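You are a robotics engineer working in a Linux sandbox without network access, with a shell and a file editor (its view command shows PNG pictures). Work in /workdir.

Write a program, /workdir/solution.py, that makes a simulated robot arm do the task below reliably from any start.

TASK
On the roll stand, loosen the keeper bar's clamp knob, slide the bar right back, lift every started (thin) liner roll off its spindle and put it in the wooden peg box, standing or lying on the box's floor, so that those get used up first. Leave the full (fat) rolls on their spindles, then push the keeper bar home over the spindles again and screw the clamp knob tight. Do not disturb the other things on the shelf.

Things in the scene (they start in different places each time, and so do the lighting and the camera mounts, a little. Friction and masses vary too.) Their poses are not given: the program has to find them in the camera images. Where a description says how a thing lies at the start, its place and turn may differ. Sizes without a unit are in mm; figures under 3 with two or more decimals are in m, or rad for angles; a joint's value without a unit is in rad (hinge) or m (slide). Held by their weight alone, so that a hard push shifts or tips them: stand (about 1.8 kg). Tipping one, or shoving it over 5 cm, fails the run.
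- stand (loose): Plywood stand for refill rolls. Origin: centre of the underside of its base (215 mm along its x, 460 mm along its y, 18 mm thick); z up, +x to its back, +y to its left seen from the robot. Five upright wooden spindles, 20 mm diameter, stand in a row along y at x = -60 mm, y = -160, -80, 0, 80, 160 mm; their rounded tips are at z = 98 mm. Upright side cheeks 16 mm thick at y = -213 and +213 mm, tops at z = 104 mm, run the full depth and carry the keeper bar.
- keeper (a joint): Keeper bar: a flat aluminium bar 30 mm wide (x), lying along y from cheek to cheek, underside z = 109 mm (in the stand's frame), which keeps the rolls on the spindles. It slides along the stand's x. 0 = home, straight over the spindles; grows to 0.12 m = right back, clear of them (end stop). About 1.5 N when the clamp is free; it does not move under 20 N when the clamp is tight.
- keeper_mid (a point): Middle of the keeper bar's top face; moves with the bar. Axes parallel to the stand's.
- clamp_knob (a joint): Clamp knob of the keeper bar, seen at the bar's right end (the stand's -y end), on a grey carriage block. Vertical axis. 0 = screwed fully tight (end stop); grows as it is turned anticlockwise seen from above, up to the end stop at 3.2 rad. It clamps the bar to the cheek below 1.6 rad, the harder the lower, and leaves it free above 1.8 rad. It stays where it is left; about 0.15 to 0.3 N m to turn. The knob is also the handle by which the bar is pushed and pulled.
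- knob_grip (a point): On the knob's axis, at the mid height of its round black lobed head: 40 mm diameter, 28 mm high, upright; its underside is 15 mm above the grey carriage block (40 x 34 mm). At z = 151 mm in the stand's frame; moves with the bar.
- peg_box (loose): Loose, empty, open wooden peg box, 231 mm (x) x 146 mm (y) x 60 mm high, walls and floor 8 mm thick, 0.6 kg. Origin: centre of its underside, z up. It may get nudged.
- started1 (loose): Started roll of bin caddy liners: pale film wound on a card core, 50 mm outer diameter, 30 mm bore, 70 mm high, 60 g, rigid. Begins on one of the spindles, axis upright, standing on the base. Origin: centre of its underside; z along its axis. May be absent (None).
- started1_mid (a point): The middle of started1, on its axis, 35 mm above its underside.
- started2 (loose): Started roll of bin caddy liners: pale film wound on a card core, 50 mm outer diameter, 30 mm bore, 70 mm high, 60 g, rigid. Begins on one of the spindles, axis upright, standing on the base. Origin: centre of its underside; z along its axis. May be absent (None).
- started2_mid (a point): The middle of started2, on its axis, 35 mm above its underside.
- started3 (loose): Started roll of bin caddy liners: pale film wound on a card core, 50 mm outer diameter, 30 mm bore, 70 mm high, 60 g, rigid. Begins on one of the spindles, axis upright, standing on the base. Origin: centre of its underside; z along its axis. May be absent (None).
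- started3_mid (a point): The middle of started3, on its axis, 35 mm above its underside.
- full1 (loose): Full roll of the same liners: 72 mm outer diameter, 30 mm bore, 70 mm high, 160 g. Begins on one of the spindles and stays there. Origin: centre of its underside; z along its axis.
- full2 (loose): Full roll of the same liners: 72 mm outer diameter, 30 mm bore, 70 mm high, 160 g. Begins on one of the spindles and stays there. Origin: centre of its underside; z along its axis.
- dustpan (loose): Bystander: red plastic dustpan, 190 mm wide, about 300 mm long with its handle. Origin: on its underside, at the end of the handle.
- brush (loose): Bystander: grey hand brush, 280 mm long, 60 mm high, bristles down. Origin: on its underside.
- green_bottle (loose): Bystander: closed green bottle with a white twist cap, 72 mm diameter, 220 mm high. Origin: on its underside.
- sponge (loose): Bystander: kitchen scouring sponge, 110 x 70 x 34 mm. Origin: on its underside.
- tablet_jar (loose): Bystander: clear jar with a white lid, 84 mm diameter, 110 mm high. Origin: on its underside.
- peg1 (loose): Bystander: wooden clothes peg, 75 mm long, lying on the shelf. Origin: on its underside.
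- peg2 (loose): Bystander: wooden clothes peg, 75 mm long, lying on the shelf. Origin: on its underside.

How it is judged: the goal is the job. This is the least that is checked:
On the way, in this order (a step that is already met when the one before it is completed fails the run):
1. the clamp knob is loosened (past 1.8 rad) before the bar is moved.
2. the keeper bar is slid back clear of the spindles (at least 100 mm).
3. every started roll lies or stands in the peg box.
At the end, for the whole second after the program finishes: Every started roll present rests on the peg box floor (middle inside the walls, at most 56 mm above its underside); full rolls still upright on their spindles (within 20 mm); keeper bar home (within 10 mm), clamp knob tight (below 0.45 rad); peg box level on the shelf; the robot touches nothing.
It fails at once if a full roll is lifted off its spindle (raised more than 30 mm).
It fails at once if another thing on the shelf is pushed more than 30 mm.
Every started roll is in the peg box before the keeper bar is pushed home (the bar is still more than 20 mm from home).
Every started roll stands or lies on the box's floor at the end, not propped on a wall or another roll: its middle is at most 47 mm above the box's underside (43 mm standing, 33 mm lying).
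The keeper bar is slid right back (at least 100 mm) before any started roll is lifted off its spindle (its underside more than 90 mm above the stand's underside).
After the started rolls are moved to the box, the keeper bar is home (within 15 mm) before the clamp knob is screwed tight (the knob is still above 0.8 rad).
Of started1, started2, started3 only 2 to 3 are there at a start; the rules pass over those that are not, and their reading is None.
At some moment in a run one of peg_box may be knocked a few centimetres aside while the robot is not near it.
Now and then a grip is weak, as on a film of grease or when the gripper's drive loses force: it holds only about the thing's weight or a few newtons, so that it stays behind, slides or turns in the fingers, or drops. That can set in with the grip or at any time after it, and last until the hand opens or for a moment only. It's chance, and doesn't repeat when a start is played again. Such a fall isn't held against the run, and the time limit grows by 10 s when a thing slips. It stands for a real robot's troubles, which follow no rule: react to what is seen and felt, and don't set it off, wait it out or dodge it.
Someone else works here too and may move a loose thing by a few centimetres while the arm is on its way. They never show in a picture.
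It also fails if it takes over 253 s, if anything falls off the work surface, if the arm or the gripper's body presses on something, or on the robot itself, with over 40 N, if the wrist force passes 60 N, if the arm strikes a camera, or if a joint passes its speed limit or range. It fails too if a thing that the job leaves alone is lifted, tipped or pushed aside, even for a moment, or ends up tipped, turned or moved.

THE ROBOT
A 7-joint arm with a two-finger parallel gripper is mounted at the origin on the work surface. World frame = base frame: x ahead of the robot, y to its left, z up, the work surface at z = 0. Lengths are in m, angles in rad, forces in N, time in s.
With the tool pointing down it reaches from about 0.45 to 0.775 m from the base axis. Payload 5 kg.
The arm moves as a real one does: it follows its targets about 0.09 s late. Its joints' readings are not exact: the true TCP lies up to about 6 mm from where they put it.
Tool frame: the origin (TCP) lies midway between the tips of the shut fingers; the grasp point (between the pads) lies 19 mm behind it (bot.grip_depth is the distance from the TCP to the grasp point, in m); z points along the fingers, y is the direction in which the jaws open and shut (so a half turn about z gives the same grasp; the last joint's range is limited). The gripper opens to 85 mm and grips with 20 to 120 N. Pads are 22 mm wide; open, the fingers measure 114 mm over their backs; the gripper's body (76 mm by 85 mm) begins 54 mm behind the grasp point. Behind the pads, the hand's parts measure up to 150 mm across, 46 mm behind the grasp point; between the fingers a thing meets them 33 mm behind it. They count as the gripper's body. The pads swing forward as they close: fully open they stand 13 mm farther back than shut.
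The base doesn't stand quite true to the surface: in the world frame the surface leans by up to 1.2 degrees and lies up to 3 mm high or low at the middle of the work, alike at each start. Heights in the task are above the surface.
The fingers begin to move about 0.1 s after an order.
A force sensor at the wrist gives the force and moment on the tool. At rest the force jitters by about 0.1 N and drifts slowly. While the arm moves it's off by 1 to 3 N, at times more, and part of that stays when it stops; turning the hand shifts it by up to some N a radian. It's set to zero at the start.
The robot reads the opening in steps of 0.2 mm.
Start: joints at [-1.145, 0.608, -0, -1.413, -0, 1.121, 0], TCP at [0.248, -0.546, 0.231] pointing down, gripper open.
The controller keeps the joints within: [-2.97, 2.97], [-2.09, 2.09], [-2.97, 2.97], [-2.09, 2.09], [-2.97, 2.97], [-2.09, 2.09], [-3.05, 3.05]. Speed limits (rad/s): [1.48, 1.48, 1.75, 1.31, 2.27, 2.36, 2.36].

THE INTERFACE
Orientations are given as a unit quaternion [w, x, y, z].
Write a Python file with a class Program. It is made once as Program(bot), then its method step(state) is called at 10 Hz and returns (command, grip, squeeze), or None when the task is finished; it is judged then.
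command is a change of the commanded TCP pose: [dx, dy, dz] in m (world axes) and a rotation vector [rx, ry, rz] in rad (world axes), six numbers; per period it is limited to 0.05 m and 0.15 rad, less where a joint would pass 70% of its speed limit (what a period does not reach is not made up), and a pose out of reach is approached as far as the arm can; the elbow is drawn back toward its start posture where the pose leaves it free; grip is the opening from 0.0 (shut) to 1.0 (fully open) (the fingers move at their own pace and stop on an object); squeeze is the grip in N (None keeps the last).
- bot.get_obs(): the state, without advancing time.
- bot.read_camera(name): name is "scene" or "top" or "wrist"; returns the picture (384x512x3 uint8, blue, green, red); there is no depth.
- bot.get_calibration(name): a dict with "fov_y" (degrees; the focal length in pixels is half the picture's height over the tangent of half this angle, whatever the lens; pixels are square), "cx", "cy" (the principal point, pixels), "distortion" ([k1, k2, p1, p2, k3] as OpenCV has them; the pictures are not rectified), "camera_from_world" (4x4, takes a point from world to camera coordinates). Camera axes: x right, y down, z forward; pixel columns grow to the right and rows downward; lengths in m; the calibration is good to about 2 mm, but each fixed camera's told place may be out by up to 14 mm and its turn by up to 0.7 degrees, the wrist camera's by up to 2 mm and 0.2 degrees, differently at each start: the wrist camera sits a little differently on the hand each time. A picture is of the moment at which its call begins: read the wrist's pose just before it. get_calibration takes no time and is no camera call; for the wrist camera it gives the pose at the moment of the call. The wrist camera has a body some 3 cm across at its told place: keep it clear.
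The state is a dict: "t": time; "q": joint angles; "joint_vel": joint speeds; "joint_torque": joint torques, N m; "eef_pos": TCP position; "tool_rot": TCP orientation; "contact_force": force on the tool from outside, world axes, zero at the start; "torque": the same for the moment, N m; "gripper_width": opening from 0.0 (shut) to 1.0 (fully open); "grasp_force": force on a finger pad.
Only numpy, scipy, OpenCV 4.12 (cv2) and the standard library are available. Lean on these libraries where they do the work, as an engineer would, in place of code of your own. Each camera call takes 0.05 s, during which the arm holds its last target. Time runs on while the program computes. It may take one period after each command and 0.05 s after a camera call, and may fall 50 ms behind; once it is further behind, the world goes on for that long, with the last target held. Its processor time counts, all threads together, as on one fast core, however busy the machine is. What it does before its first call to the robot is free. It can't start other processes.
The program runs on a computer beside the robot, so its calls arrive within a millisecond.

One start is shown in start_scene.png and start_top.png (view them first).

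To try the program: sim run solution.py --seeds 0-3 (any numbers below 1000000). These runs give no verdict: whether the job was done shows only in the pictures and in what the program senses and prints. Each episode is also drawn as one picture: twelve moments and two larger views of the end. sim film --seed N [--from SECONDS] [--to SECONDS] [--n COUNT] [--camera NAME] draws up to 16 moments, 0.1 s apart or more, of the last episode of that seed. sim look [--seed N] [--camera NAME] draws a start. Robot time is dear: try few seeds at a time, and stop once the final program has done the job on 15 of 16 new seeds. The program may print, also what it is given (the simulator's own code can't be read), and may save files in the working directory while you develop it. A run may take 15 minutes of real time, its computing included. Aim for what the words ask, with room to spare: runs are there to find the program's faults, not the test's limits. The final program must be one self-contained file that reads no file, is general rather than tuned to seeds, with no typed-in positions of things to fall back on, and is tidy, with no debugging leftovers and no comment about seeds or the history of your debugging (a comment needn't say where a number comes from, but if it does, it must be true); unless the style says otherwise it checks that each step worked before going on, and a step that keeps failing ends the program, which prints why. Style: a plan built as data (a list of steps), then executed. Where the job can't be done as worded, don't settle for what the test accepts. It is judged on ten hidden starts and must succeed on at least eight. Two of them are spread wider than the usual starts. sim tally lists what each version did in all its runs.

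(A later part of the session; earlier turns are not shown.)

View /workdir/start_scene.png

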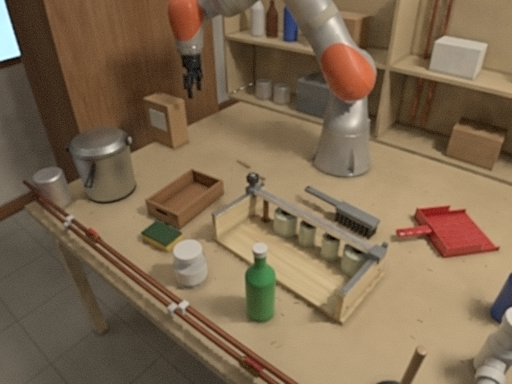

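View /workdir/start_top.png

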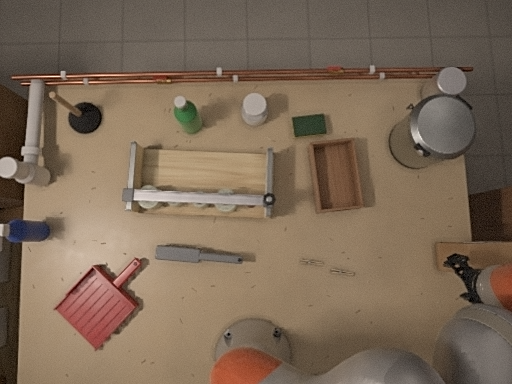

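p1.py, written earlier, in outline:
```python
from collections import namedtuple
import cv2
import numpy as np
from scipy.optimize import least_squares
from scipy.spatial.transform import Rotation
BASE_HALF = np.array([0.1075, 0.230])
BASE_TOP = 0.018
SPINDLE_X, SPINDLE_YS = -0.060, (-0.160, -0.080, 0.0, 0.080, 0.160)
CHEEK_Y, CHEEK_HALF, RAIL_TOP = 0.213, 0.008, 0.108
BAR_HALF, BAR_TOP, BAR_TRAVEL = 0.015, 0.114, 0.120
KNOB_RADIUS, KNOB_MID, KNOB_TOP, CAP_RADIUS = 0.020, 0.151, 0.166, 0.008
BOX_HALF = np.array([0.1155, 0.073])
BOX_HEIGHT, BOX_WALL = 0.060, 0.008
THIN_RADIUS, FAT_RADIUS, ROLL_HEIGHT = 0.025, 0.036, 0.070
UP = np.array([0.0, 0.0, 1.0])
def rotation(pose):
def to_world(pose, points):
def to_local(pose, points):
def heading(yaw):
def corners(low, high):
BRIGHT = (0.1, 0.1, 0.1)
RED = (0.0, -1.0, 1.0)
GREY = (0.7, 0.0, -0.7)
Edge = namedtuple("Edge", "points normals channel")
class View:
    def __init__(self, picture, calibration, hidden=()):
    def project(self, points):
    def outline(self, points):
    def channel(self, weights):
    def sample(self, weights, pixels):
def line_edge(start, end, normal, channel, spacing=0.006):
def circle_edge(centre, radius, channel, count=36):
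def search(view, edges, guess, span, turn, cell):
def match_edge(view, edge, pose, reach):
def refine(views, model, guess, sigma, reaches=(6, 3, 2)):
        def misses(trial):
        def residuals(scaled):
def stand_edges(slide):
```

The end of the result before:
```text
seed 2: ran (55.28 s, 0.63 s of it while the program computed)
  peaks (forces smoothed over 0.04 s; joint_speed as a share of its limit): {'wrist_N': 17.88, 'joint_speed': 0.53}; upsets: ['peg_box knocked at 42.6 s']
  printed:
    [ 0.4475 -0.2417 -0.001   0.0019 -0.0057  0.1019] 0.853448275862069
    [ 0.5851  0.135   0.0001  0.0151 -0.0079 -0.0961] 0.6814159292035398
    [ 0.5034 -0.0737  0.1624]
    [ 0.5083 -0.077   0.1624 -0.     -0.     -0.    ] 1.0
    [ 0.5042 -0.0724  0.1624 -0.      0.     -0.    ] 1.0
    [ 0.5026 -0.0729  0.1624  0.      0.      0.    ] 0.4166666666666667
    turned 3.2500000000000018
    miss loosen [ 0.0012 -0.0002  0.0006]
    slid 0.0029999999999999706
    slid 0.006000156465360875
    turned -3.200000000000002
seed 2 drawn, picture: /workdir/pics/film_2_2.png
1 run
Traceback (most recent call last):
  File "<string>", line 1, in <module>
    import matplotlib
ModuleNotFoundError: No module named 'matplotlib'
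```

```bash
cd /workdir; cat > sh.py <<'E'
import pickle,glob,sys,numpy as np,cv2
np.set_printoptions(precision=2,suppress=True,linewidth=170,floatmode='fixed')
rec,log,S,B=pickle.load(open(sorted(glob.glob('d/e1*'))[-1],'rb'))
k=0
for t,s in log:
    k+=1
    if t in('close','slide','home','open') or t in('loosen','tight') and k%2 or t=='dry' and k%8==0: print(t,'%.1f'%s['t'],s['eef_pos']*1000,'%.2f'%s['q'][6],s['contact_force'],s['torque'],'%.1f %.1f'%(s['gripper_width']*85,s['grasp_force']))
ims=[r[3] for r in rec[2:]]
while len(ims)%4: ims.append(ims[0]*0)
cv2.imwrite('m.png',np.vstack([np.hstack(ims[i:i+4]) for i in range(0,len(ims),4)]))
E
python3 sh.py
```

View /workdir/m.png

```text
dry 10.4 [551.26 293.01 274.49] 0.49 [-0.23  0.19  0.45] [ 0.02  0.01 -0.00] 85.1 0.0
dry 11.2 [534.19 160.93 252.14] -0.21 [-0.23  0.19 -0.08] [ 0.01 -0.00 -0.01] 85.1 0.0
dry 12.0 [514.31   8.85 226.36] -1.08 [-0.04 -0.18 -0.05] [-0.00 -0.02  0.01] 85.1 0.0
dry 12.8 [503.58 -72.48 212.57] -1.57 [-0.56  0.09  0.43] [-0.02 -0.00  0.01] 85.1 0.0
dry 13.7 [503.43 -73.66 212.36] -1.40 [ 0.04  0.14 -0.10] [-0.00  0.01  0.03] 85.1 0.0
dry 14.5 [503.43 -73.66 212.36] -0.70 [-0.41 -0.13  0.37] [-0.02  0.01  0.01] 85.1 0.0
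dry 15.3 [503.44 -73.65 212.37] -0.15 [-0.21  0.45  0.20] [ 0.01 -0.00 -0.00] 85.1 0.0
dry 16.1 [503.43 -73.67 212.37] 0.04 [-0.30  0.12 -0.40] [ 0.01 -0.02 -0.00] 85.1 0.0
dry 16.9 [503.43 -73.66 212.37] 0.74 [-0.30 -0.59  0.46] [-0.01  0.02 -0.01] 85.1 0.0
dry 17.7 [503.45 -73.65 212.37] 1.34 [-0.26 -0.33 -0.17] [ 0.00 -0.00 -0.00] 85.1 0.0
dry 18.6 [503.87 -73.94 196.37] 1.39 [-0.20  0.26  0.19] [-0.00 -0.01  0.00] 85.1 0.0
dry 19.4 [505.21 -74.87 138.23] 1.40 [ 0.38 -0.35 -0.76] [ 0.00  0.00 -0.00] 85.1 0.0
close 19.9 [505.42 -75.00 130.67] 1.41 [-0.21 -0.47 -0.06] [-0.00 -0.02  0.01] 85.1 0.0
close 20.0 [505.42 -74.99 130.67] 1.42 [-0.23 -0.26  0.37] [0.00 0.01 0.00] 72.8 0.0
close 20.1 [505.42 -74.99 130.67] 1.42 [-0.25 -0.03  0.00] [-0.00 -0.01 -0.02] 58.8 0.0
close 20.2 [505.66 -75.03 130.73] 1.42 [15.17 -0.18 12.64] [-0.01 -2.64  0.01] 43.7 5.2
close 20.3 [506.03 -75.05 131.13] 1.43 [ 1.21  0.24 13.90] [ 0.11 -0.55 -0.04] 38.6 58.4
close 20.4 [506.03 -75.05 131.13] 1.43 [ 1.10  0.12 14.01] [ 0.11 -0.56 -0.02] 38.6 58.4
close 20.5 [506.03 -75.06 131.13] 1.43 [ 1.19  0.26 13.78] [ 0.08 -0.57 -0.03] 38.6 58.4
close 20.6 [506.03 -75.06 131.13] 1.43 [ 0.84  0.17 14.13] [ 0.09 -0.56 -0.03] 38.6 58.4
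close 20.7 [506.03 -75.06 131.13] 1.43 [ 0.79 -0.13 13.57] [ 0.07 -0.54 -0.04] 38.6 58.4
close 20.8 [506.03 -75.06 131.14] 1.44 [ 1.09 -0.13 13.80] [ 0.06 -0.55 -0.03] 38.6 58.4
close 20.9 [506.03 -75.07 131.13] 1.44 [ 1.24  0.06 13.96] [ 0.03 -0.54 -0.01] 38.6 58.4
close 21.0 [506.03 -75.07 131.14] 1.44 [ 1.05 -0.12 13.78] [ 0.05 -0.53 -0.03] 38.6 58.4
loosen 21.2 [506.06 -75.08 131.14] 1.43 [ 1.25 -0.34 13.83] [-0.02 -0.69 -0.22] 38.6 58.5
loosen 21.4 [506.29 -75.11 131.15] 1.35 [ 4.91 -0.30 10.57] [-0.04 -1.37 -0.23] 38.6 58.8
loosen 21.6 [506.58 -75.12 131.11] 1.27 [ 4.72 -0.67 12.26] [-0.00 -1.51 -0.20] 38.6 59.0
loosen 21.8 [506.84 -75.10 131.09] 1.18 [ 5.57 -0.53 11.94] [ 0.09 -1.63 -0.24] 38.6 59.0
loosen 22.0 [507.13 -75.06 131.07] 1.10 [ 5.67  0.00 11.65] [ 0.24 -1.66 -0.22] 38.6 59.0
loosen 22.2 [507.42 -74.99 131.04] 1.01 [ 4.75  1.90 12.79] [ 0.46 -1.59 -0.21] 38.6 59.1
loosen 22.4 [507.69 -74.89 131.02] 0.93 [ 6.08  1.89 12.28] [ 0.67 -1.67 -0.22] 38.6 59.0
loosen 22.6 [507.95 -74.77 130.99] 0.84 [ 4.96  2.31 12.09] [ 0.88 -1.58 -0.20] 38.6 59.1
loosen 22.8 [508.18 -74.61 130.95] 0.75 [ 3.65  3.46 13.04] [ 0.99 -1.53 -0.21] 38.6 59.1
loosen 23.0 [508.37 -74.41 130.94] 0.66 [ 4.82  3.40 11.36] [ 0.99 -1.64 -0.19] 38.6 59.1
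loosen 23.2 [508.57 -74.19 130.89] 0.57 [ 4.90  3.51 13.15] [ 1.04 -1.48 -0.19] 38.6 59.1
loosen 23.4 [508.73 -73.97 130.86] 0.48 [ 4.25  3.96 13.07] [ 1.10 -1.39 -0.20] 38.6 59.1
loosen 23.6 [508.86 -73.73 130.84] 0.39 [ 4.26  3.24 12.36] [ 1.10 -1.36 -0.19] 38.6 59.1
loosen 23.8 [508.98 -73.49 130.82] 0.30 [ 3.55  4.05 12.50] [ 1.19 -1.26 -0.20] 38.6 59.1
loosen 24.0 [509.06 -73.22 130.79] 0.21 [ 2.87  3.82 11.40] [ 1.18 -1.15 -0.19] 38.6 59.0
loosen 24.2 [509.12 -72.96 130.75] 0.11 [ 3.62  4.50 12.50] [ 1.19 -1.10 -0.17] 38.6 59.1
loosen 24.4 [509.15 -72.69 130.72] 0.02 [ 2.45  4.06 12.07] [ 1.17 -0.99 -0.18] 38.6 59.0
loosen 24.6 [509.14 -72.42 130.69] -0.07 [ 2.71  3.77 11.76] [ 1.15 -0.99 -0.17] 38.6 59.0
loosen 24.8 [509.12 -72.16 130.66] -0.17 [ 2.01  4.38 13.08] [ 1.11 -0.87 -0.18] 38.6 59.1
loosen 25.0 [509.08 -71.88 130.65] -0.26 [ 1.13  4.20 13.75] [ 1.01 -0.73 -0.18] 38.6 59.1
loosen 25.2 [509.02 -71.62 130.64] -0.35 [ 0.77  4.08 13.69] [ 0.92 -0.57 -0.16] 38.6 59.1
loosen 25.4 [508.94 -71.37 130.63] -0.45 [-1.29  3.29 14.80] [ 0.90 -0.39 -0.18] 38.6 59.2
loosen 25.6 [508.83 -71.14 130.63] -0.54 [-1.15  4.01 15.28] [ 0.93 -0.31 -0.17] 38.6 59.2
loosen 25.8 [508.73 -70.91 130.63] -0.64 [-1.08  4.03 15.00] [ 0.82 -0.37 -0.18] 38.6 59.1
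loosen 26.0 [508.66 -70.70 130.63] -0.74 [-1.40  3.23 14.62] [ 0.73 -0.42 -0.17] 38.6 59.2
loosen 26.2 [508.59 -70.52 130.63] -0.83 [-1.98  3.09 14.50] [ 0.72 -0.49 -0.19] 38.6 59.2
loosen 26.4 [508.46 -70.35 130.63] -0.93 [-1.84  2.94 14.26] [ 0.71 -0.56 -0.19] 38.6 59.2
loosen 26.6 [508.33 -70.19 130.63] -1.02 [-1.80  2.35 14.06] [ 0.70 -0.63 -0.19] 38.6 59.2
loosen 26.8 [508.23 -70.06 130.63] -1.12 [-1.64  2.61 14.97] [ 0.72 -0.68 -0.18] 38.6 59.2
loosen 27.0 [508.12 -69.96 130.64] -1.22 [-2.25  2.82 13.69] [ 0.72 -0.74 -0.21] 38.6 59.2
loosen 27.2 [507.97 -69.86 130.64] -1.32 [-1.82  2.10 14.16] [ 0.66 -0.77 -0.18] 38.6 59.2
loosen 27.4 [507.84 -69.80 130.64] -1.41 [-2.16  1.81 13.85] [ 0.63 -0.81 -0.19] 38.6 59.2
loosen 27.6 [507.72 -69.79 130.64] -1.51 [ 0.57  0.28 13.11] [ 0.47 -1.37 -1.65] 38.6 59.3
loosen 27.8 [508.09 -70.13 130.75] -1.56 [ 4.31 -2.16 12.81] [-0.15 -1.78 -1.83] 38.6 59.1
loosen 28.0 [508.10 -70.11 130.75] -1.57 [ 4.39 -1.77 12.55] [-0.07 -1.79 -1.86] 38.6 59.1
loosen 28.2 [508.13 -70.08 130.76] -1.56 [ 4.78 -2.50 12.95] [-0.13 -1.90 -0.48] 38.6 59.1
loosen 28.4 [508.23 -70.04 130.78] -1.52 [ 6.25 -2.90 11.38] [-0.27 -2.13  0.16] 38.6 59.1
loosen 28.6 [508.26 -70.03 130.79] -1.52 [ 6.66 -2.69 11.22] [-0.21 -2.17  0.16] 38.6 59.1
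slide 28.7 [508.71 -70.08 130.72] -1.52 [-2.22 -1.31 17.52] [ 0.08 -0.38  0.14] 38.6 59.5
slide 28.8 [510.40 -70.22 130.75] -1.52 [-1.35 -1.12 18.06] [ 0.06 -0.55  0.13] 38.6 59.6
slide 28.9 [510.64 -70.23 130.75] -1.53 [-1.93 -0.89 17.88] [ 0.11 -0.53  0.13] 38.6 59.6
slide 29.0 [510.66 -70.23 130.75] -1.53 [-1.85 -0.80 17.40] [ 0.12 -0.56  0.13] 38.6 59.6
slide 29.1 [510.66 -70.22 130.76] -1.53 [-1.84 -0.73 17.91] [ 0.14 -0.58  0.13] 38.6 59.6
slide 29.2 [510.62 -70.21 130.76] -1.54 [-0.62 -0.70 17.38] [ 0.13 -0.82  0.13] 38.6 59.6
slide 29.3 [510.47 -70.19 130.78] -1.54 [ 1.05 -0.84 15.65] [ 0.11 -1.13  0.12] 38.6 59.6
slide 29.4 [510.09 -70.15 130.77] -1.55 [ 0.75 -0.72 15.68] [ 0.12 -1.13  0.12] 38.6 59.6
slide 29.5 [509.89 -70.13 130.77] -1.55 [ 0.77 -0.89 15.58] [ 0.15 -1.14  0.11] 38.6 59.6
slide 29.6 [509.87 -70.13 130.77] -1.55 [ 0.71 -0.63 15.47] [ 0.16 -1.11  0.13] 38.6 59.6
open 29.7 [509.87 -70.12 130.77] -1.55 [ 0.68 -0.67 15.66] [ 0.15 -1.14  0.10] 38.6 59.5
open 29.8 [509.10 -70.05 130.27] -1.56 [-0.67 -0.15  0.17] [0.00 0.01 0.00] 51.6 0.0
open 29.9 [509.06 -70.04 130.22] -1.56 [-0.71  0.04 -0.24] [-0.01 -0.01 -0.01] 66.1 0.0
open 30.0 [509.06 -70.03 130.22] -1.56 [-0.62 -0.04  0.08] [-0.01 -0.02  0.01] 79.6 0.0
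open 30.1 [509.06 -70.04 130.21] -1.57 [-0.41 -0.25  0.10] [ 0.01 -0.00  0.00] 85.1 0.0
open 30.2 [509.06 -70.03 130.22] -1.57 [-0.70 -0.12  0.16] [-0.00  0.00 -0.01] 85.1 0.0
open 30.3 [509.06 -70.03 130.21] -1.57 [-0.61 -0.35  0.19] [ 0.01 -0.00  0.01] 85.1 0.0
open 30.4 [509.06 -70.04 130.21] -1.57 [-0.74  0.05  0.26] [-0.01 -0.00 -0.01] 85.1 0.0
open 30.5 [508.98 -70.02 131.29] -1.58 [-0.58  0.21 -0.89] [-0.01  0.00  0.02] 85.1 0.0
open 30.6 [508.93 -70.03 136.20] -1.58 [-0.97 -0.13 -0.95] [ 0.00 -0.03 -0.01] 85.1 0.0
open 30.7 [508.98 -70.04 145.98] -1.58 [-0.44 -0.06  0.00] [-0.01 -0.01 -0.00] 85.1 0.0
open 30.8 [509.05 -70.06 159.06] -1.59 [-0.96 -0.36 -0.36] [-0.00 -0.03  0.00] 85.1 0.0
open 30.9 [509.12 -70.06 173.60] -1.59 [-0.63 -0.46  0.20] [-0.03 -0.00 -0.01] 85.1 0.0
open 31.0 [509.16 -70.07 187.70] -1.59 [-0.30  0.12 -0.30] [-0.01  0.01  0.01] 85.1 0.0
open 31.1 [509.19 -70.07 199.50] -1.60 [-0.54 -0.37  0.20] [ 0.01  0.00 -0.02] 85.1 0.0
open 31.2 [509.21 -70.06 207.11] -1.60 [-0.06 -0.21  0.55] [ 0.01 -0.00 -0.00] 85.1 0.0
open 31.3 [509.17 -70.05 209.94] -1.60 [ 0.22 -0.20  0.34] [-0.01 -0.01 -0.02] 85.1 0.0
open 31.4 [509.09 -70.04 210.22] -1.60 [-0.14  0.25 -0.07] [ 0.01 -0.01 -0.00] 85.1 0.0
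close 43.1 [509.05 -70.04 130.21] -1.63 [-0.52 -0.01  0.32] [ 0.01 -0.01 -0.02] 85.1 0.0
close 43.2 [509.05 -70.03 130.21] -1.63 [-0.47 -0.15  0.12] [0.00 0.00 0.01] 72.8 0.0
close 43.3 [509.06 -70.04 130.22] -1.63 [-0.66 -0.05  0.01] [ 0.01 -0.02 -0.01] 58.8 0.0
close 43.4 [509.06 -70.04 130.21] -1.63 [-0.69 -0.48  0.09] [-0.01 -0.01 -0.01] 43.7 0.0
close 43.5 [509.33 -70.05 130.49] -1.63 [-1.11  0.16  9.42] [ 0.00 -0.08 -0.01] 38.6 59.0
close 43.6 [509.33 -70.05 130.49] -1.63 [-1.17  0.17  9.75] [ 0.03 -0.08  0.01] 38.6 59.0
close 43.7 [509.32 -70.05 130.49] -1.63 [-1.42  0.36  9.62] [ 0.05 -0.08  0.01] 38.6 59.0
close 43.8 [509.33 -70.05 130.49] -1.63 [-1.26  0.50  9.85] [ 0.03 -0.09 -0.00] 38.6 59.0
close 43.9 [509.32 -70.05 130.49] -1.63 [-1.44  0.10  9.75] [ 0.04 -0.09  0.00] 38.6 59.0
close 44.0 [509.33 -70.05 130.49] -1.63 [-1.30  0.31  9.96] [ 0.06 -0.10  0.00] 38.6 59.0
close 44.1 [509.32 -70.05 130.48] -1.63 [-1.21  0.09  9.58] [ 0.05 -0.09  0.01] 38.6 59.0
close 44.2 [509.33 -70.05 130.49] -1.63 [-1.24  0.34  9.16] [ 0.05 -0.10  0.01] 38.6 59.0
home 44.3 [508.48 -69.97 130.46] -1.63 [1.60 0.31 7.29] [-0.03 -0.58 -0.00] 38.6 59.2
home 44.4 [506.10 -69.70 130.47] -1.63 [5.42 1.10 3.47] [ 0.13 -1.45 -0.14] 38.6 59.7
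home 44.5 [504.10 -69.49 130.46] -1.63 [4.94 0.75 4.08] [ 0.15 -1.40 -0.14] 38.6 59.7
home 44.6 [503.86 -69.46 130.46] -1.63 [5.87 1.18 3.84] [ 0.14 -1.45 -0.14] 38.6 59.7
home 44.7 [503.86 -69.46 130.46] -1.63 [5.94 1.24 4.00] [ 0.16 -1.47 -0.14] 38.6 59.7
home 44.8 [503.85 -69.46 130.45] -1.63 [5.68 1.23 3.99] [ 0.16 -1.46 -0.14] 38.6 59.7
home 44.9 [503.86 -69.46 130.45] -1.63 [4.11 0.82 4.71] [ 0.20 -1.15 -0.14] 38.6 59.7
home 45.0 [503.96 -69.47 130.42] -1.63 [0.54 1.35 7.33] [ 0.25 -0.46 -0.13] 38.6 59.9
home 45.1 [504.08 -69.48 130.39] -1.63 [-1.59  2.03  9.48] [ 0.26  0.05 -0.12] 38.6 60.2
home 45.2 [504.26 -69.50 130.40] -1.63 [-1.92  1.56  9.68] [ 0.26  0.04 -0.11] 38.6 60.2
home 45.3 [504.28 -69.50 130.40] -1.63 [-1.96  1.80  9.56] [ 0.28  0.03 -0.11] 38.6 60.2
tight 45.4 [504.30 -69.50 130.40] -1.62 [-1.45  1.84  9.32] [ 0.32 -0.05  0.16] 38.6 60.3
tight 45.6 [504.46 -69.49 130.42] -1.54 [0.79 1.17 7.75] [ 0.28 -0.41  0.15] 38.6 60.1
tight 45.8 [504.58 -69.49 130.40] -1.45 [0.79 1.67 8.16] [ 0.28 -0.36  0.18] 38.6 60.1
tight 46.0 [504.74 -69.51 130.38] -1.37 [1.19 0.64 8.99] [ 0.27 -0.25  0.17] 38.6 60.1
tight 46.2 [504.88 -69.55 130.38] -1.28 [1.40 0.30 8.38] [ 0.21 -0.24  0.17] 38.6 60.1
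tight 46.4 [505.07 -69.60 130.38] -1.19 [ 1.46 -1.27  8.48] [ 0.11 -0.24  0.17] 38.6 60.0
tight 46.6 [505.27 -69.70 130.37] -1.10 [ 1.83 -1.08  8.21] [ 0.20 -0.21  0.19] 38.6 60.1
tight 46.8 [505.46 -69.82 130.36] -1.01 [ 1.41 -0.84  9.16] [ 0.29 -0.06  0.15] 38.6 60.1
tight 47.0 [505.65 -69.95 130.35] -0.92 [ 1.85 -0.82  9.20] [0.35 0.03 0.18] 38.6 60.1
tight 47.2 [505.82 -70.09 130.35] -0.83 [ 1.03 -0.90  9.45] [0.38 0.14 0.17] 38.6 60.2
tight 47.4 [505.96 -70.25 130.34] -0.74 [ 0.87 -1.70  9.71] [0.47 0.16 0.19] 38.6 60.2
tight 47.6 [506.09 -70.43 130.34] -0.65 [ 0.66 -1.71  9.39] [0.62 0.16 0.17] 38.6 60.2
tight 47.8 [506.20 -70.62 130.34] -0.55 [ 0.68 -2.00  9.76] [0.72 0.13 0.17] 38.6 60.2
tight 48.0 [506.30 -70.82 130.34] -0.46 [ 0.27 -2.18  9.59] [0.78 0.14 0.17] 38.6 60.2
tight 48.2 [506.37 -71.04 130.34] -0.37 [-0.09 -2.01  9.41] [0.92 0.09 0.17] 38.6 60.3
tight 48.4 [506.43 -71.26 130.34] -0.27 [-0.12 -1.58  9.92] [1.04 0.08 0.19] 38.6 60.3
tight 48.6 [506.47 -71.48 130.36] -0.18 [-1.13 -1.29 10.37] [1.06 0.08 0.20] 38.6 60.4
tight 48.8 [506.48 -71.70 130.38] -0.08 [-1.58 -2.34 11.39] [1.04 0.04 0.21] 38.6 60.5
tight 49.0 [506.47 -71.94 130.40] 0.01 [-2.08 -2.12 12.08] [1.06 0.04 0.21] 38.6 60.6
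tight 49.2 [506.44 -72.17 130.44] 0.11 [-2.34 -2.49 11.30] [ 1.05 -0.02  0.22] 38.6 60.5
tight 49.4 [506.39 -72.40 130.46] 0.20 [-2.80 -1.96 11.53] [1.09 0.05 0.24] 38.6 60.6
tight 49.6 [506.33 -72.63 130.49] 0.30 [-4.05 -1.88 11.79] [1.09 0.14 0.25] 38.6 60.6
tight 49.8 [506.23 -72.85 130.53] 0.39 [-4.66 -1.90 10.85] [1.04 0.13 0.25] 38.6 60.6
tight 50.0 [506.10 -73.07 130.55] 0.49 [-6.02 -2.46 11.31] [1.03 0.19 0.25] 38.6 60.6
tight 50.2 [505.93 -73.27 130.58] 0.59 [-5.10 -1.61 11.61] [1.04 0.04 0.27] 38.6 60.6
tight 50.4 [505.74 -73.45 130.61] 0.68 [-5.41 -1.29 11.06] [0.99 0.00 0.28] 38.6 60.5
tight 50.6 [505.54 -73.61 130.63] 0.78 [-5.89 -1.44 11.27] [ 0.91 -0.01  0.29] 38.6 60.5
tight 50.8 [505.31 -73.76 130.66] 0.88 [-6.08 -0.37 11.29] [ 0.86 -0.03  0.28] 38.6 60.5
tight 51.0 [505.07 -73.87 130.68] 0.97 [-5.91 -0.81 11.71] [ 0.77 -0.03  0.29] 38.6 60.5
tight 51.2 [504.82 -73.96 130.72] 1.07 [-6.22 -0.25 10.96] [ 0.69 -0.04  0.32] 38.6 60.5
tight 51.4 [504.56 -74.02 130.74] 1.17 [-5.99 -0.44 11.91] [0.62 0.03 0.32] 38.6 60.5
tight 51.6 [504.28 -74.06 130.78] 1.27 [-6.62 -0.43 11.36] [0.57 0.01 0.32] 38.6 60.4
tight 51.8 [504.00 -74.18 130.70] 1.35 [-4.35 -1.71  5.76] [ 0.05 -0.03  1.47] 38.6 60.6
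tight 52.0 [504.00 -74.18 130.71] 1.37 [-4.94 -2.64  7.03] [-0.12  0.09  1.76] 38.6 60.6
open 52.2 [504.00 -74.20 130.72] 1.38 [-5.15 -2.79  7.76] [-0.17  0.11  1.72] 38.6 60.6
open 52.3 [503.99 -74.11 130.58] 1.39 [0.33 0.11 0.13] [ 0.01  0.01 -0.01] 51.6 0.0
open 52.4 [503.99 -74.12 130.58] 1.39 [ 0.07 -0.22 -0.18] [ 0.01 -0.00 -0.02] 66.1 0.0
open 52.5 [503.99 -74.12 130.58] 1.40 [ 0.21 -0.01 -0.06] [-0.00 -0.01 -0.00] 79.6 0.0
open 52.6 [504.00 -74.12 130.58] 1.40 [-0.16  0.09  0.15] [ 0.01 -0.00  0.00] 85.1 0.0
open 52.7 [503.99 -74.12 130.58] 1.41 [ 0.19 -0.31  0.01] [-0.02  0.01 -0.00] 85.1 0.0
open 52.8 [503.99 -74.12 130.58] 1.41 [-0.09  0.01 -0.06] [ 0.01  0.00 -0.00] 85.1 0.0
open 52.9 [503.99 -74.12 130.58] 1.42 [-0.21 -0.43 -0.06] [-0.00 -0.01  0.01] 85.1 0.0
open 53.0 [503.92 -74.10 131.65] 1.42 [ 0.36 -0.38 -0.86] [-0.00  0.01  0.01] 85.1 0.0
open 53.1 [503.88 -74.08 136.57] 1.43 [ 0.31 -0.02 -0.26] [ 0.01 -0.01  0.01] 85.1 0.0
open 53.2 [503.93 -74.07 146.34] 1.44 [-0.62  0.01 -0.35] [ 0.00 -0.01  0.01] 85.1 0.0
open 53.3 [504.00 -74.07 159.43] 1.44 [-0.99 -1.00 -0.02] [ 0.01 -0.00  0.01] 85.1 0.0
open 53.4 [504.07 -74.08 173.96] 1.45 [ 0.09  0.06 -0.55] [ 0.02 -0.03 -0.02] 85.1 0.0
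open 53.5 [504.11 -74.09 188.06] 1.46 [-0.09 -0.23 -0.57] [-0.00 -0.01  0.01] 85.1 0.0
open 53.6 [504.13 -74.11 199.86] 1.47 [-0.73  0.61  0.11] [ 0.01 -0.02 -0.01] 85.1 0.0
open 53.7 [504.15 -74.13 207.47] 1.47 [0.78 0.03 0.59] [-0.00 -0.01 -0.01] 85.1 0.0
open 53.8 [504.11 -74.13 210.29] 1.47 [-0.04  0.12  0.16] [ 0.00 -0.01  0.00] 85.1 0.0
open 53.9 [504.03 -74.12 210.58] 1.48 [-0.02 -0.44 -0.19] [ 0.00 -0.01  0.03] 85.1 0.0
```

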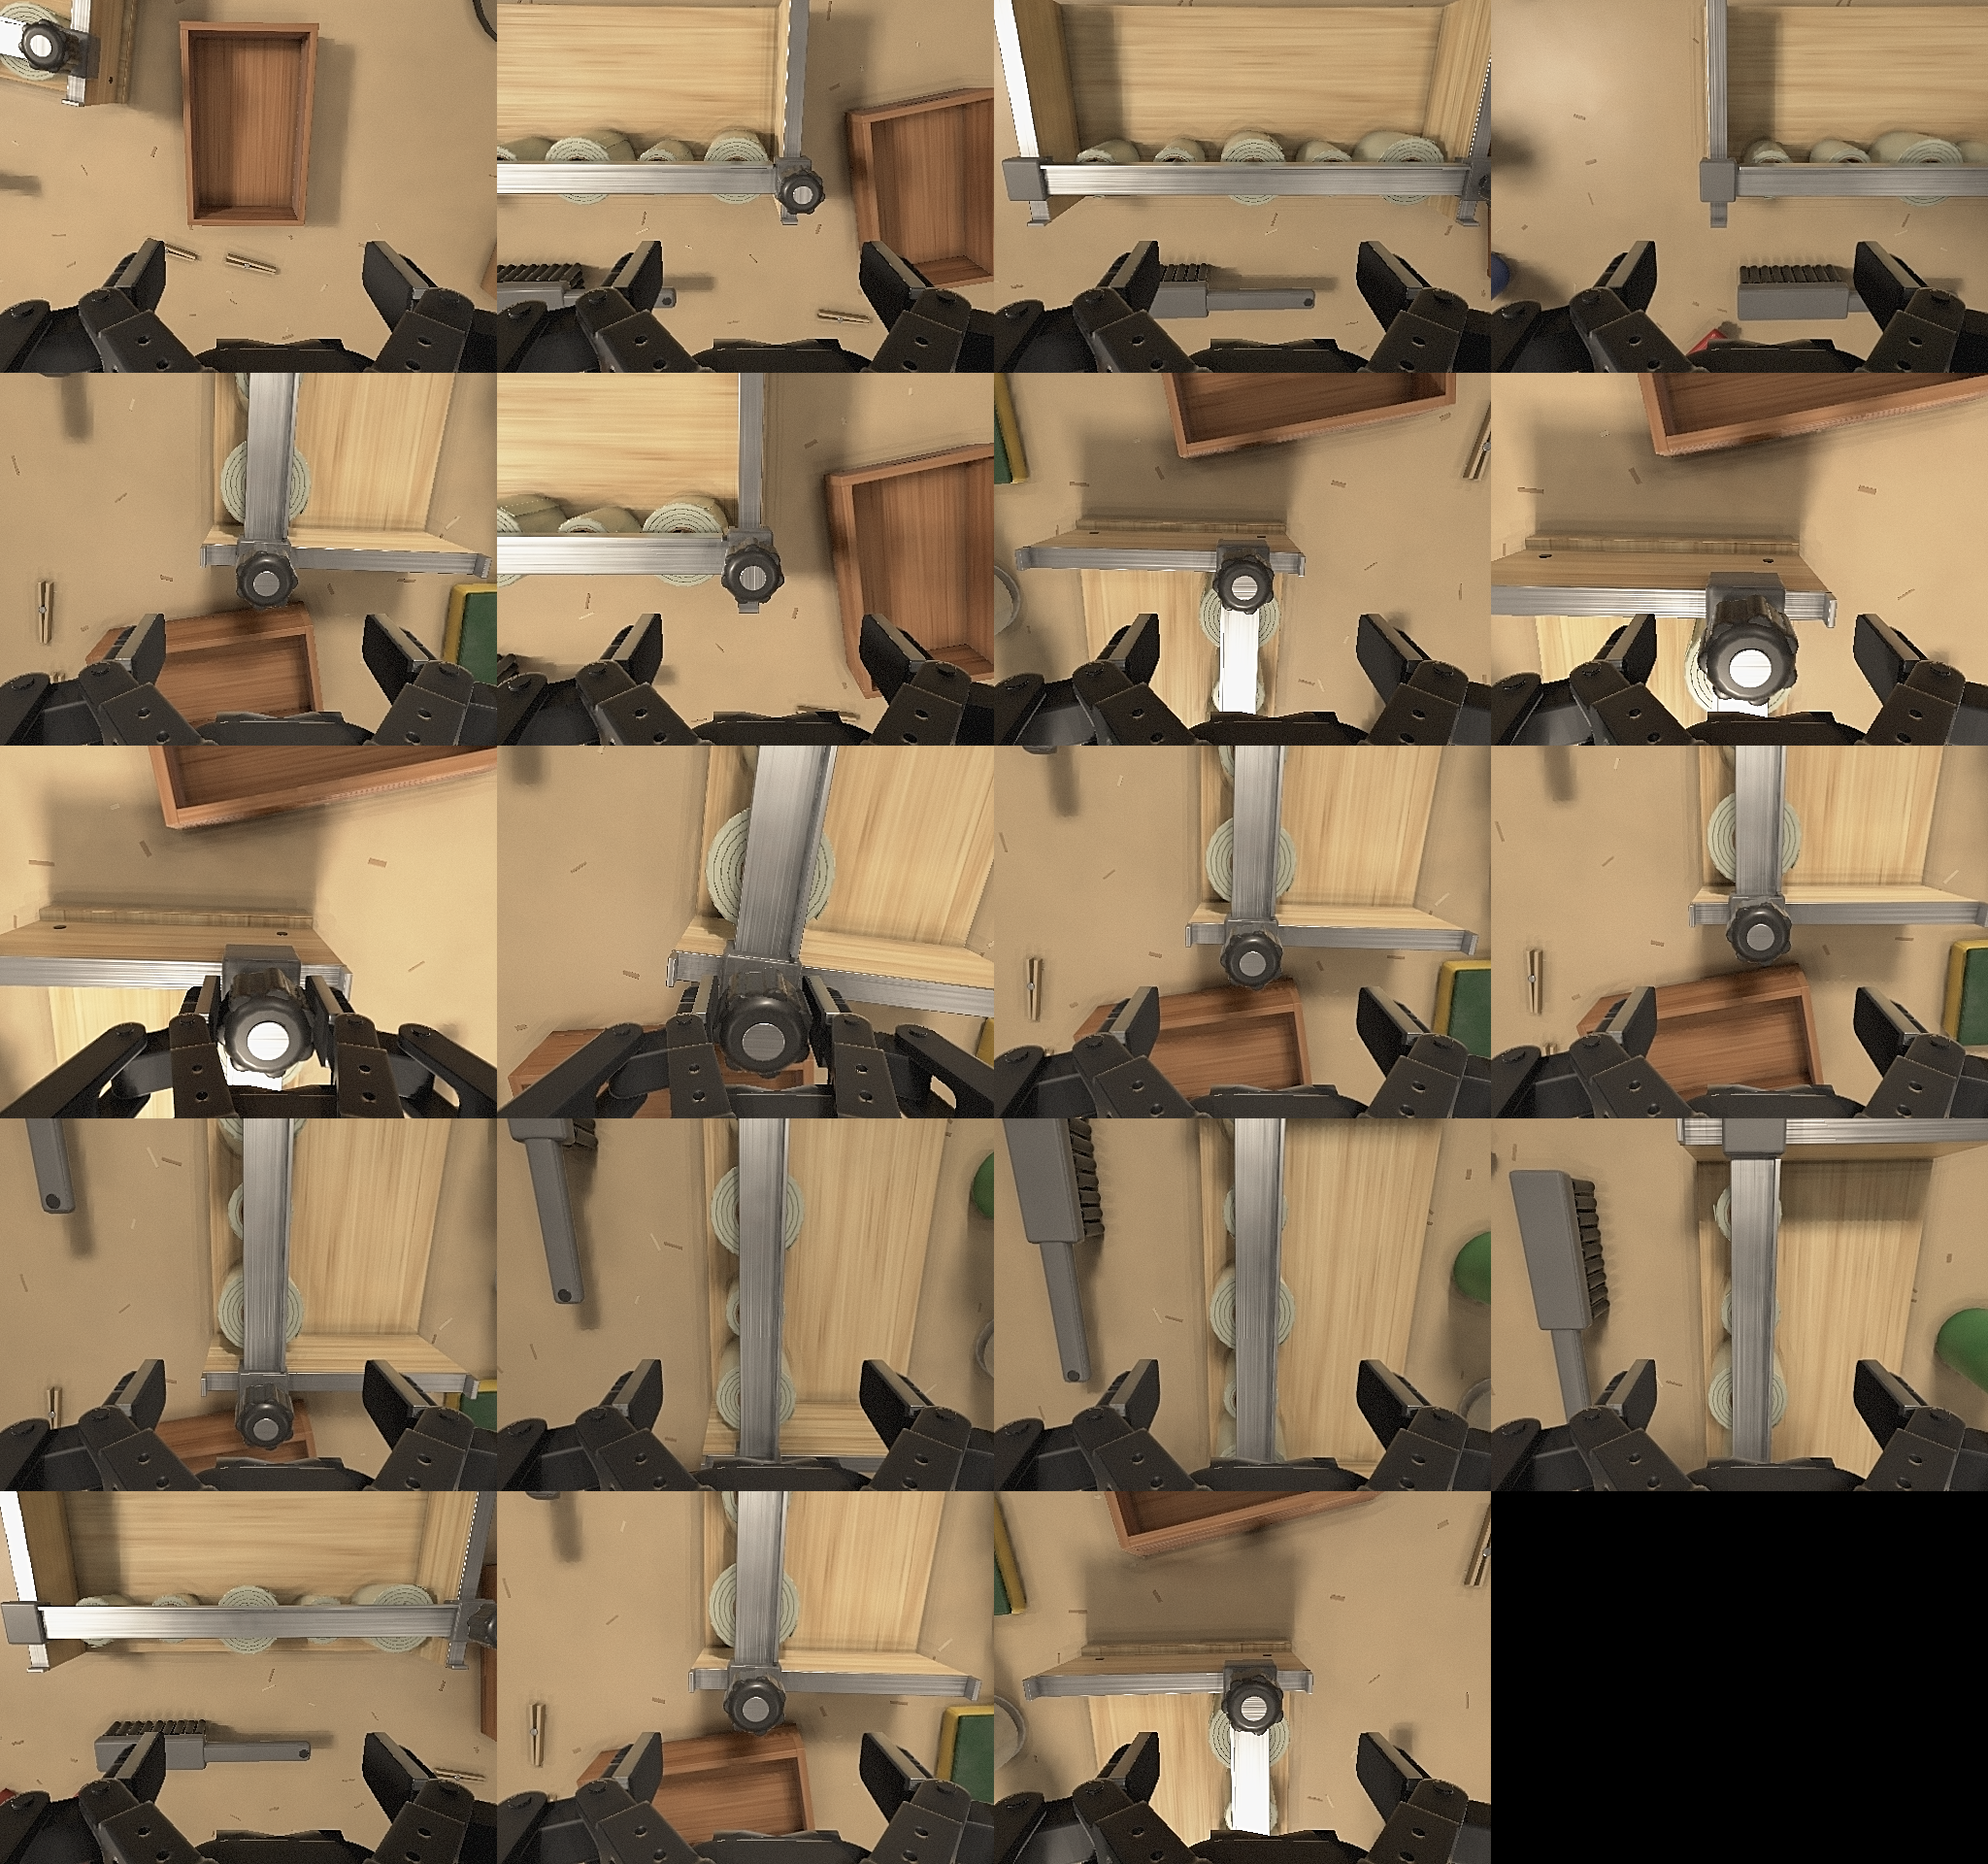

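```bash
cd /workdir; cat > t2.py <<'E'
from p1 import *
import p1,pickle,glob,time
np.set_printoptions(precision=4,suppress=True,linewidth=150)
rec,log,S,B=pickle.load(open(sorted(glob.glob('d/e1*'))[-1],'rb'))
def mk(x):
    v=View(x[3],x[2]); return v
out=[]
for i in (6,7,8,9,10,11,12):
    v=mk(rec[i]); K=np.array([.505,-.073,.1624,0,0,0])
    k,_=search(v,[circle_edge((0,0,0),.008,BRIGHT)],K,.01,0,.001)
    for z in (1e-5,.05):
        k2,q=refine([v],lambda e:[circle_edge((0,0,0),.008,BRIGHT)],k,[.01,.01,z,1e-5,1e-5,1e-5],(3,2)); print(i,rec[i][1]['eef_pos'],k2[:3],q)
    u=v.project(k2[:3]).astype(int); out.append(cv2.resize(cv2.getRectSubPix(v.picture,(140,140),tuple(map(float,u))),None,fx=3,fy=3,interpolation=cv2.INTER_CUBIC))
out.append(out[0]*0)
# tab ends
for i in (6,8):
  pass
cv2.imwrite('m.png',np.vstack([np.hstack(out[:4]),np.hstack(out[4:]),cv2.resize(rec[9][3][130:300],(1680,558),interpolation=cv2.INTER_CUBIC)]))
E
python3 t2.py
```

View /workdir/m.png

```text
6 [ 0.5034 -0.0737  0.2124] [ 0.5083 -0.077   0.1624] 1.0
6 [ 0.5034 -0.0737  0.2124] [ 0.5081 -0.0753  0.1672] 1.0
7 [ 0.5034 -0.0737  0.2124] [ 0.5042 -0.0724  0.1624] 1.0
7 [ 0.5034 -0.0737  0.2124] [ 0.5051 -0.0724  0.165 ] 1.0
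8 [ 0.5034 -0.0737  0.2124] [ 0.5084 -0.0683  0.1624] 1.0
8 [ 0.5034 -0.0737  0.2124] [ 0.5084 -0.0682  0.1622] 1.0
9 [ 0.5054 -0.075   0.1307] [ 0.5088 -0.0673  0.1624] 1.0
9 [ 0.5054 -0.075   0.1307] [ 0.5088 -0.0679  0.1635] 1.0
10 [ 0.506  -0.0751  0.1311] [ 0.5061 -0.0669  0.1624] 1.0
10 [ 0.506  -0.0751  0.1311] [ 0.5061 -0.068   0.164 ] 1.0
11 [ 0.5081 -0.0701  0.1308] [ 0.5081 -0.0783  0.1624] 1.0
11 [ 0.5081 -0.0701  0.1308] [ 0.5078 -0.076   0.1659] 1.0
12 [ 0.5091 -0.07    0.2102] [ 0.5089 -0.0771  0.1624] 1.0
12 [ 0.5091 -0.07    0.2102] [ 0.5088 -0.0758  0.1656] 1.0
```

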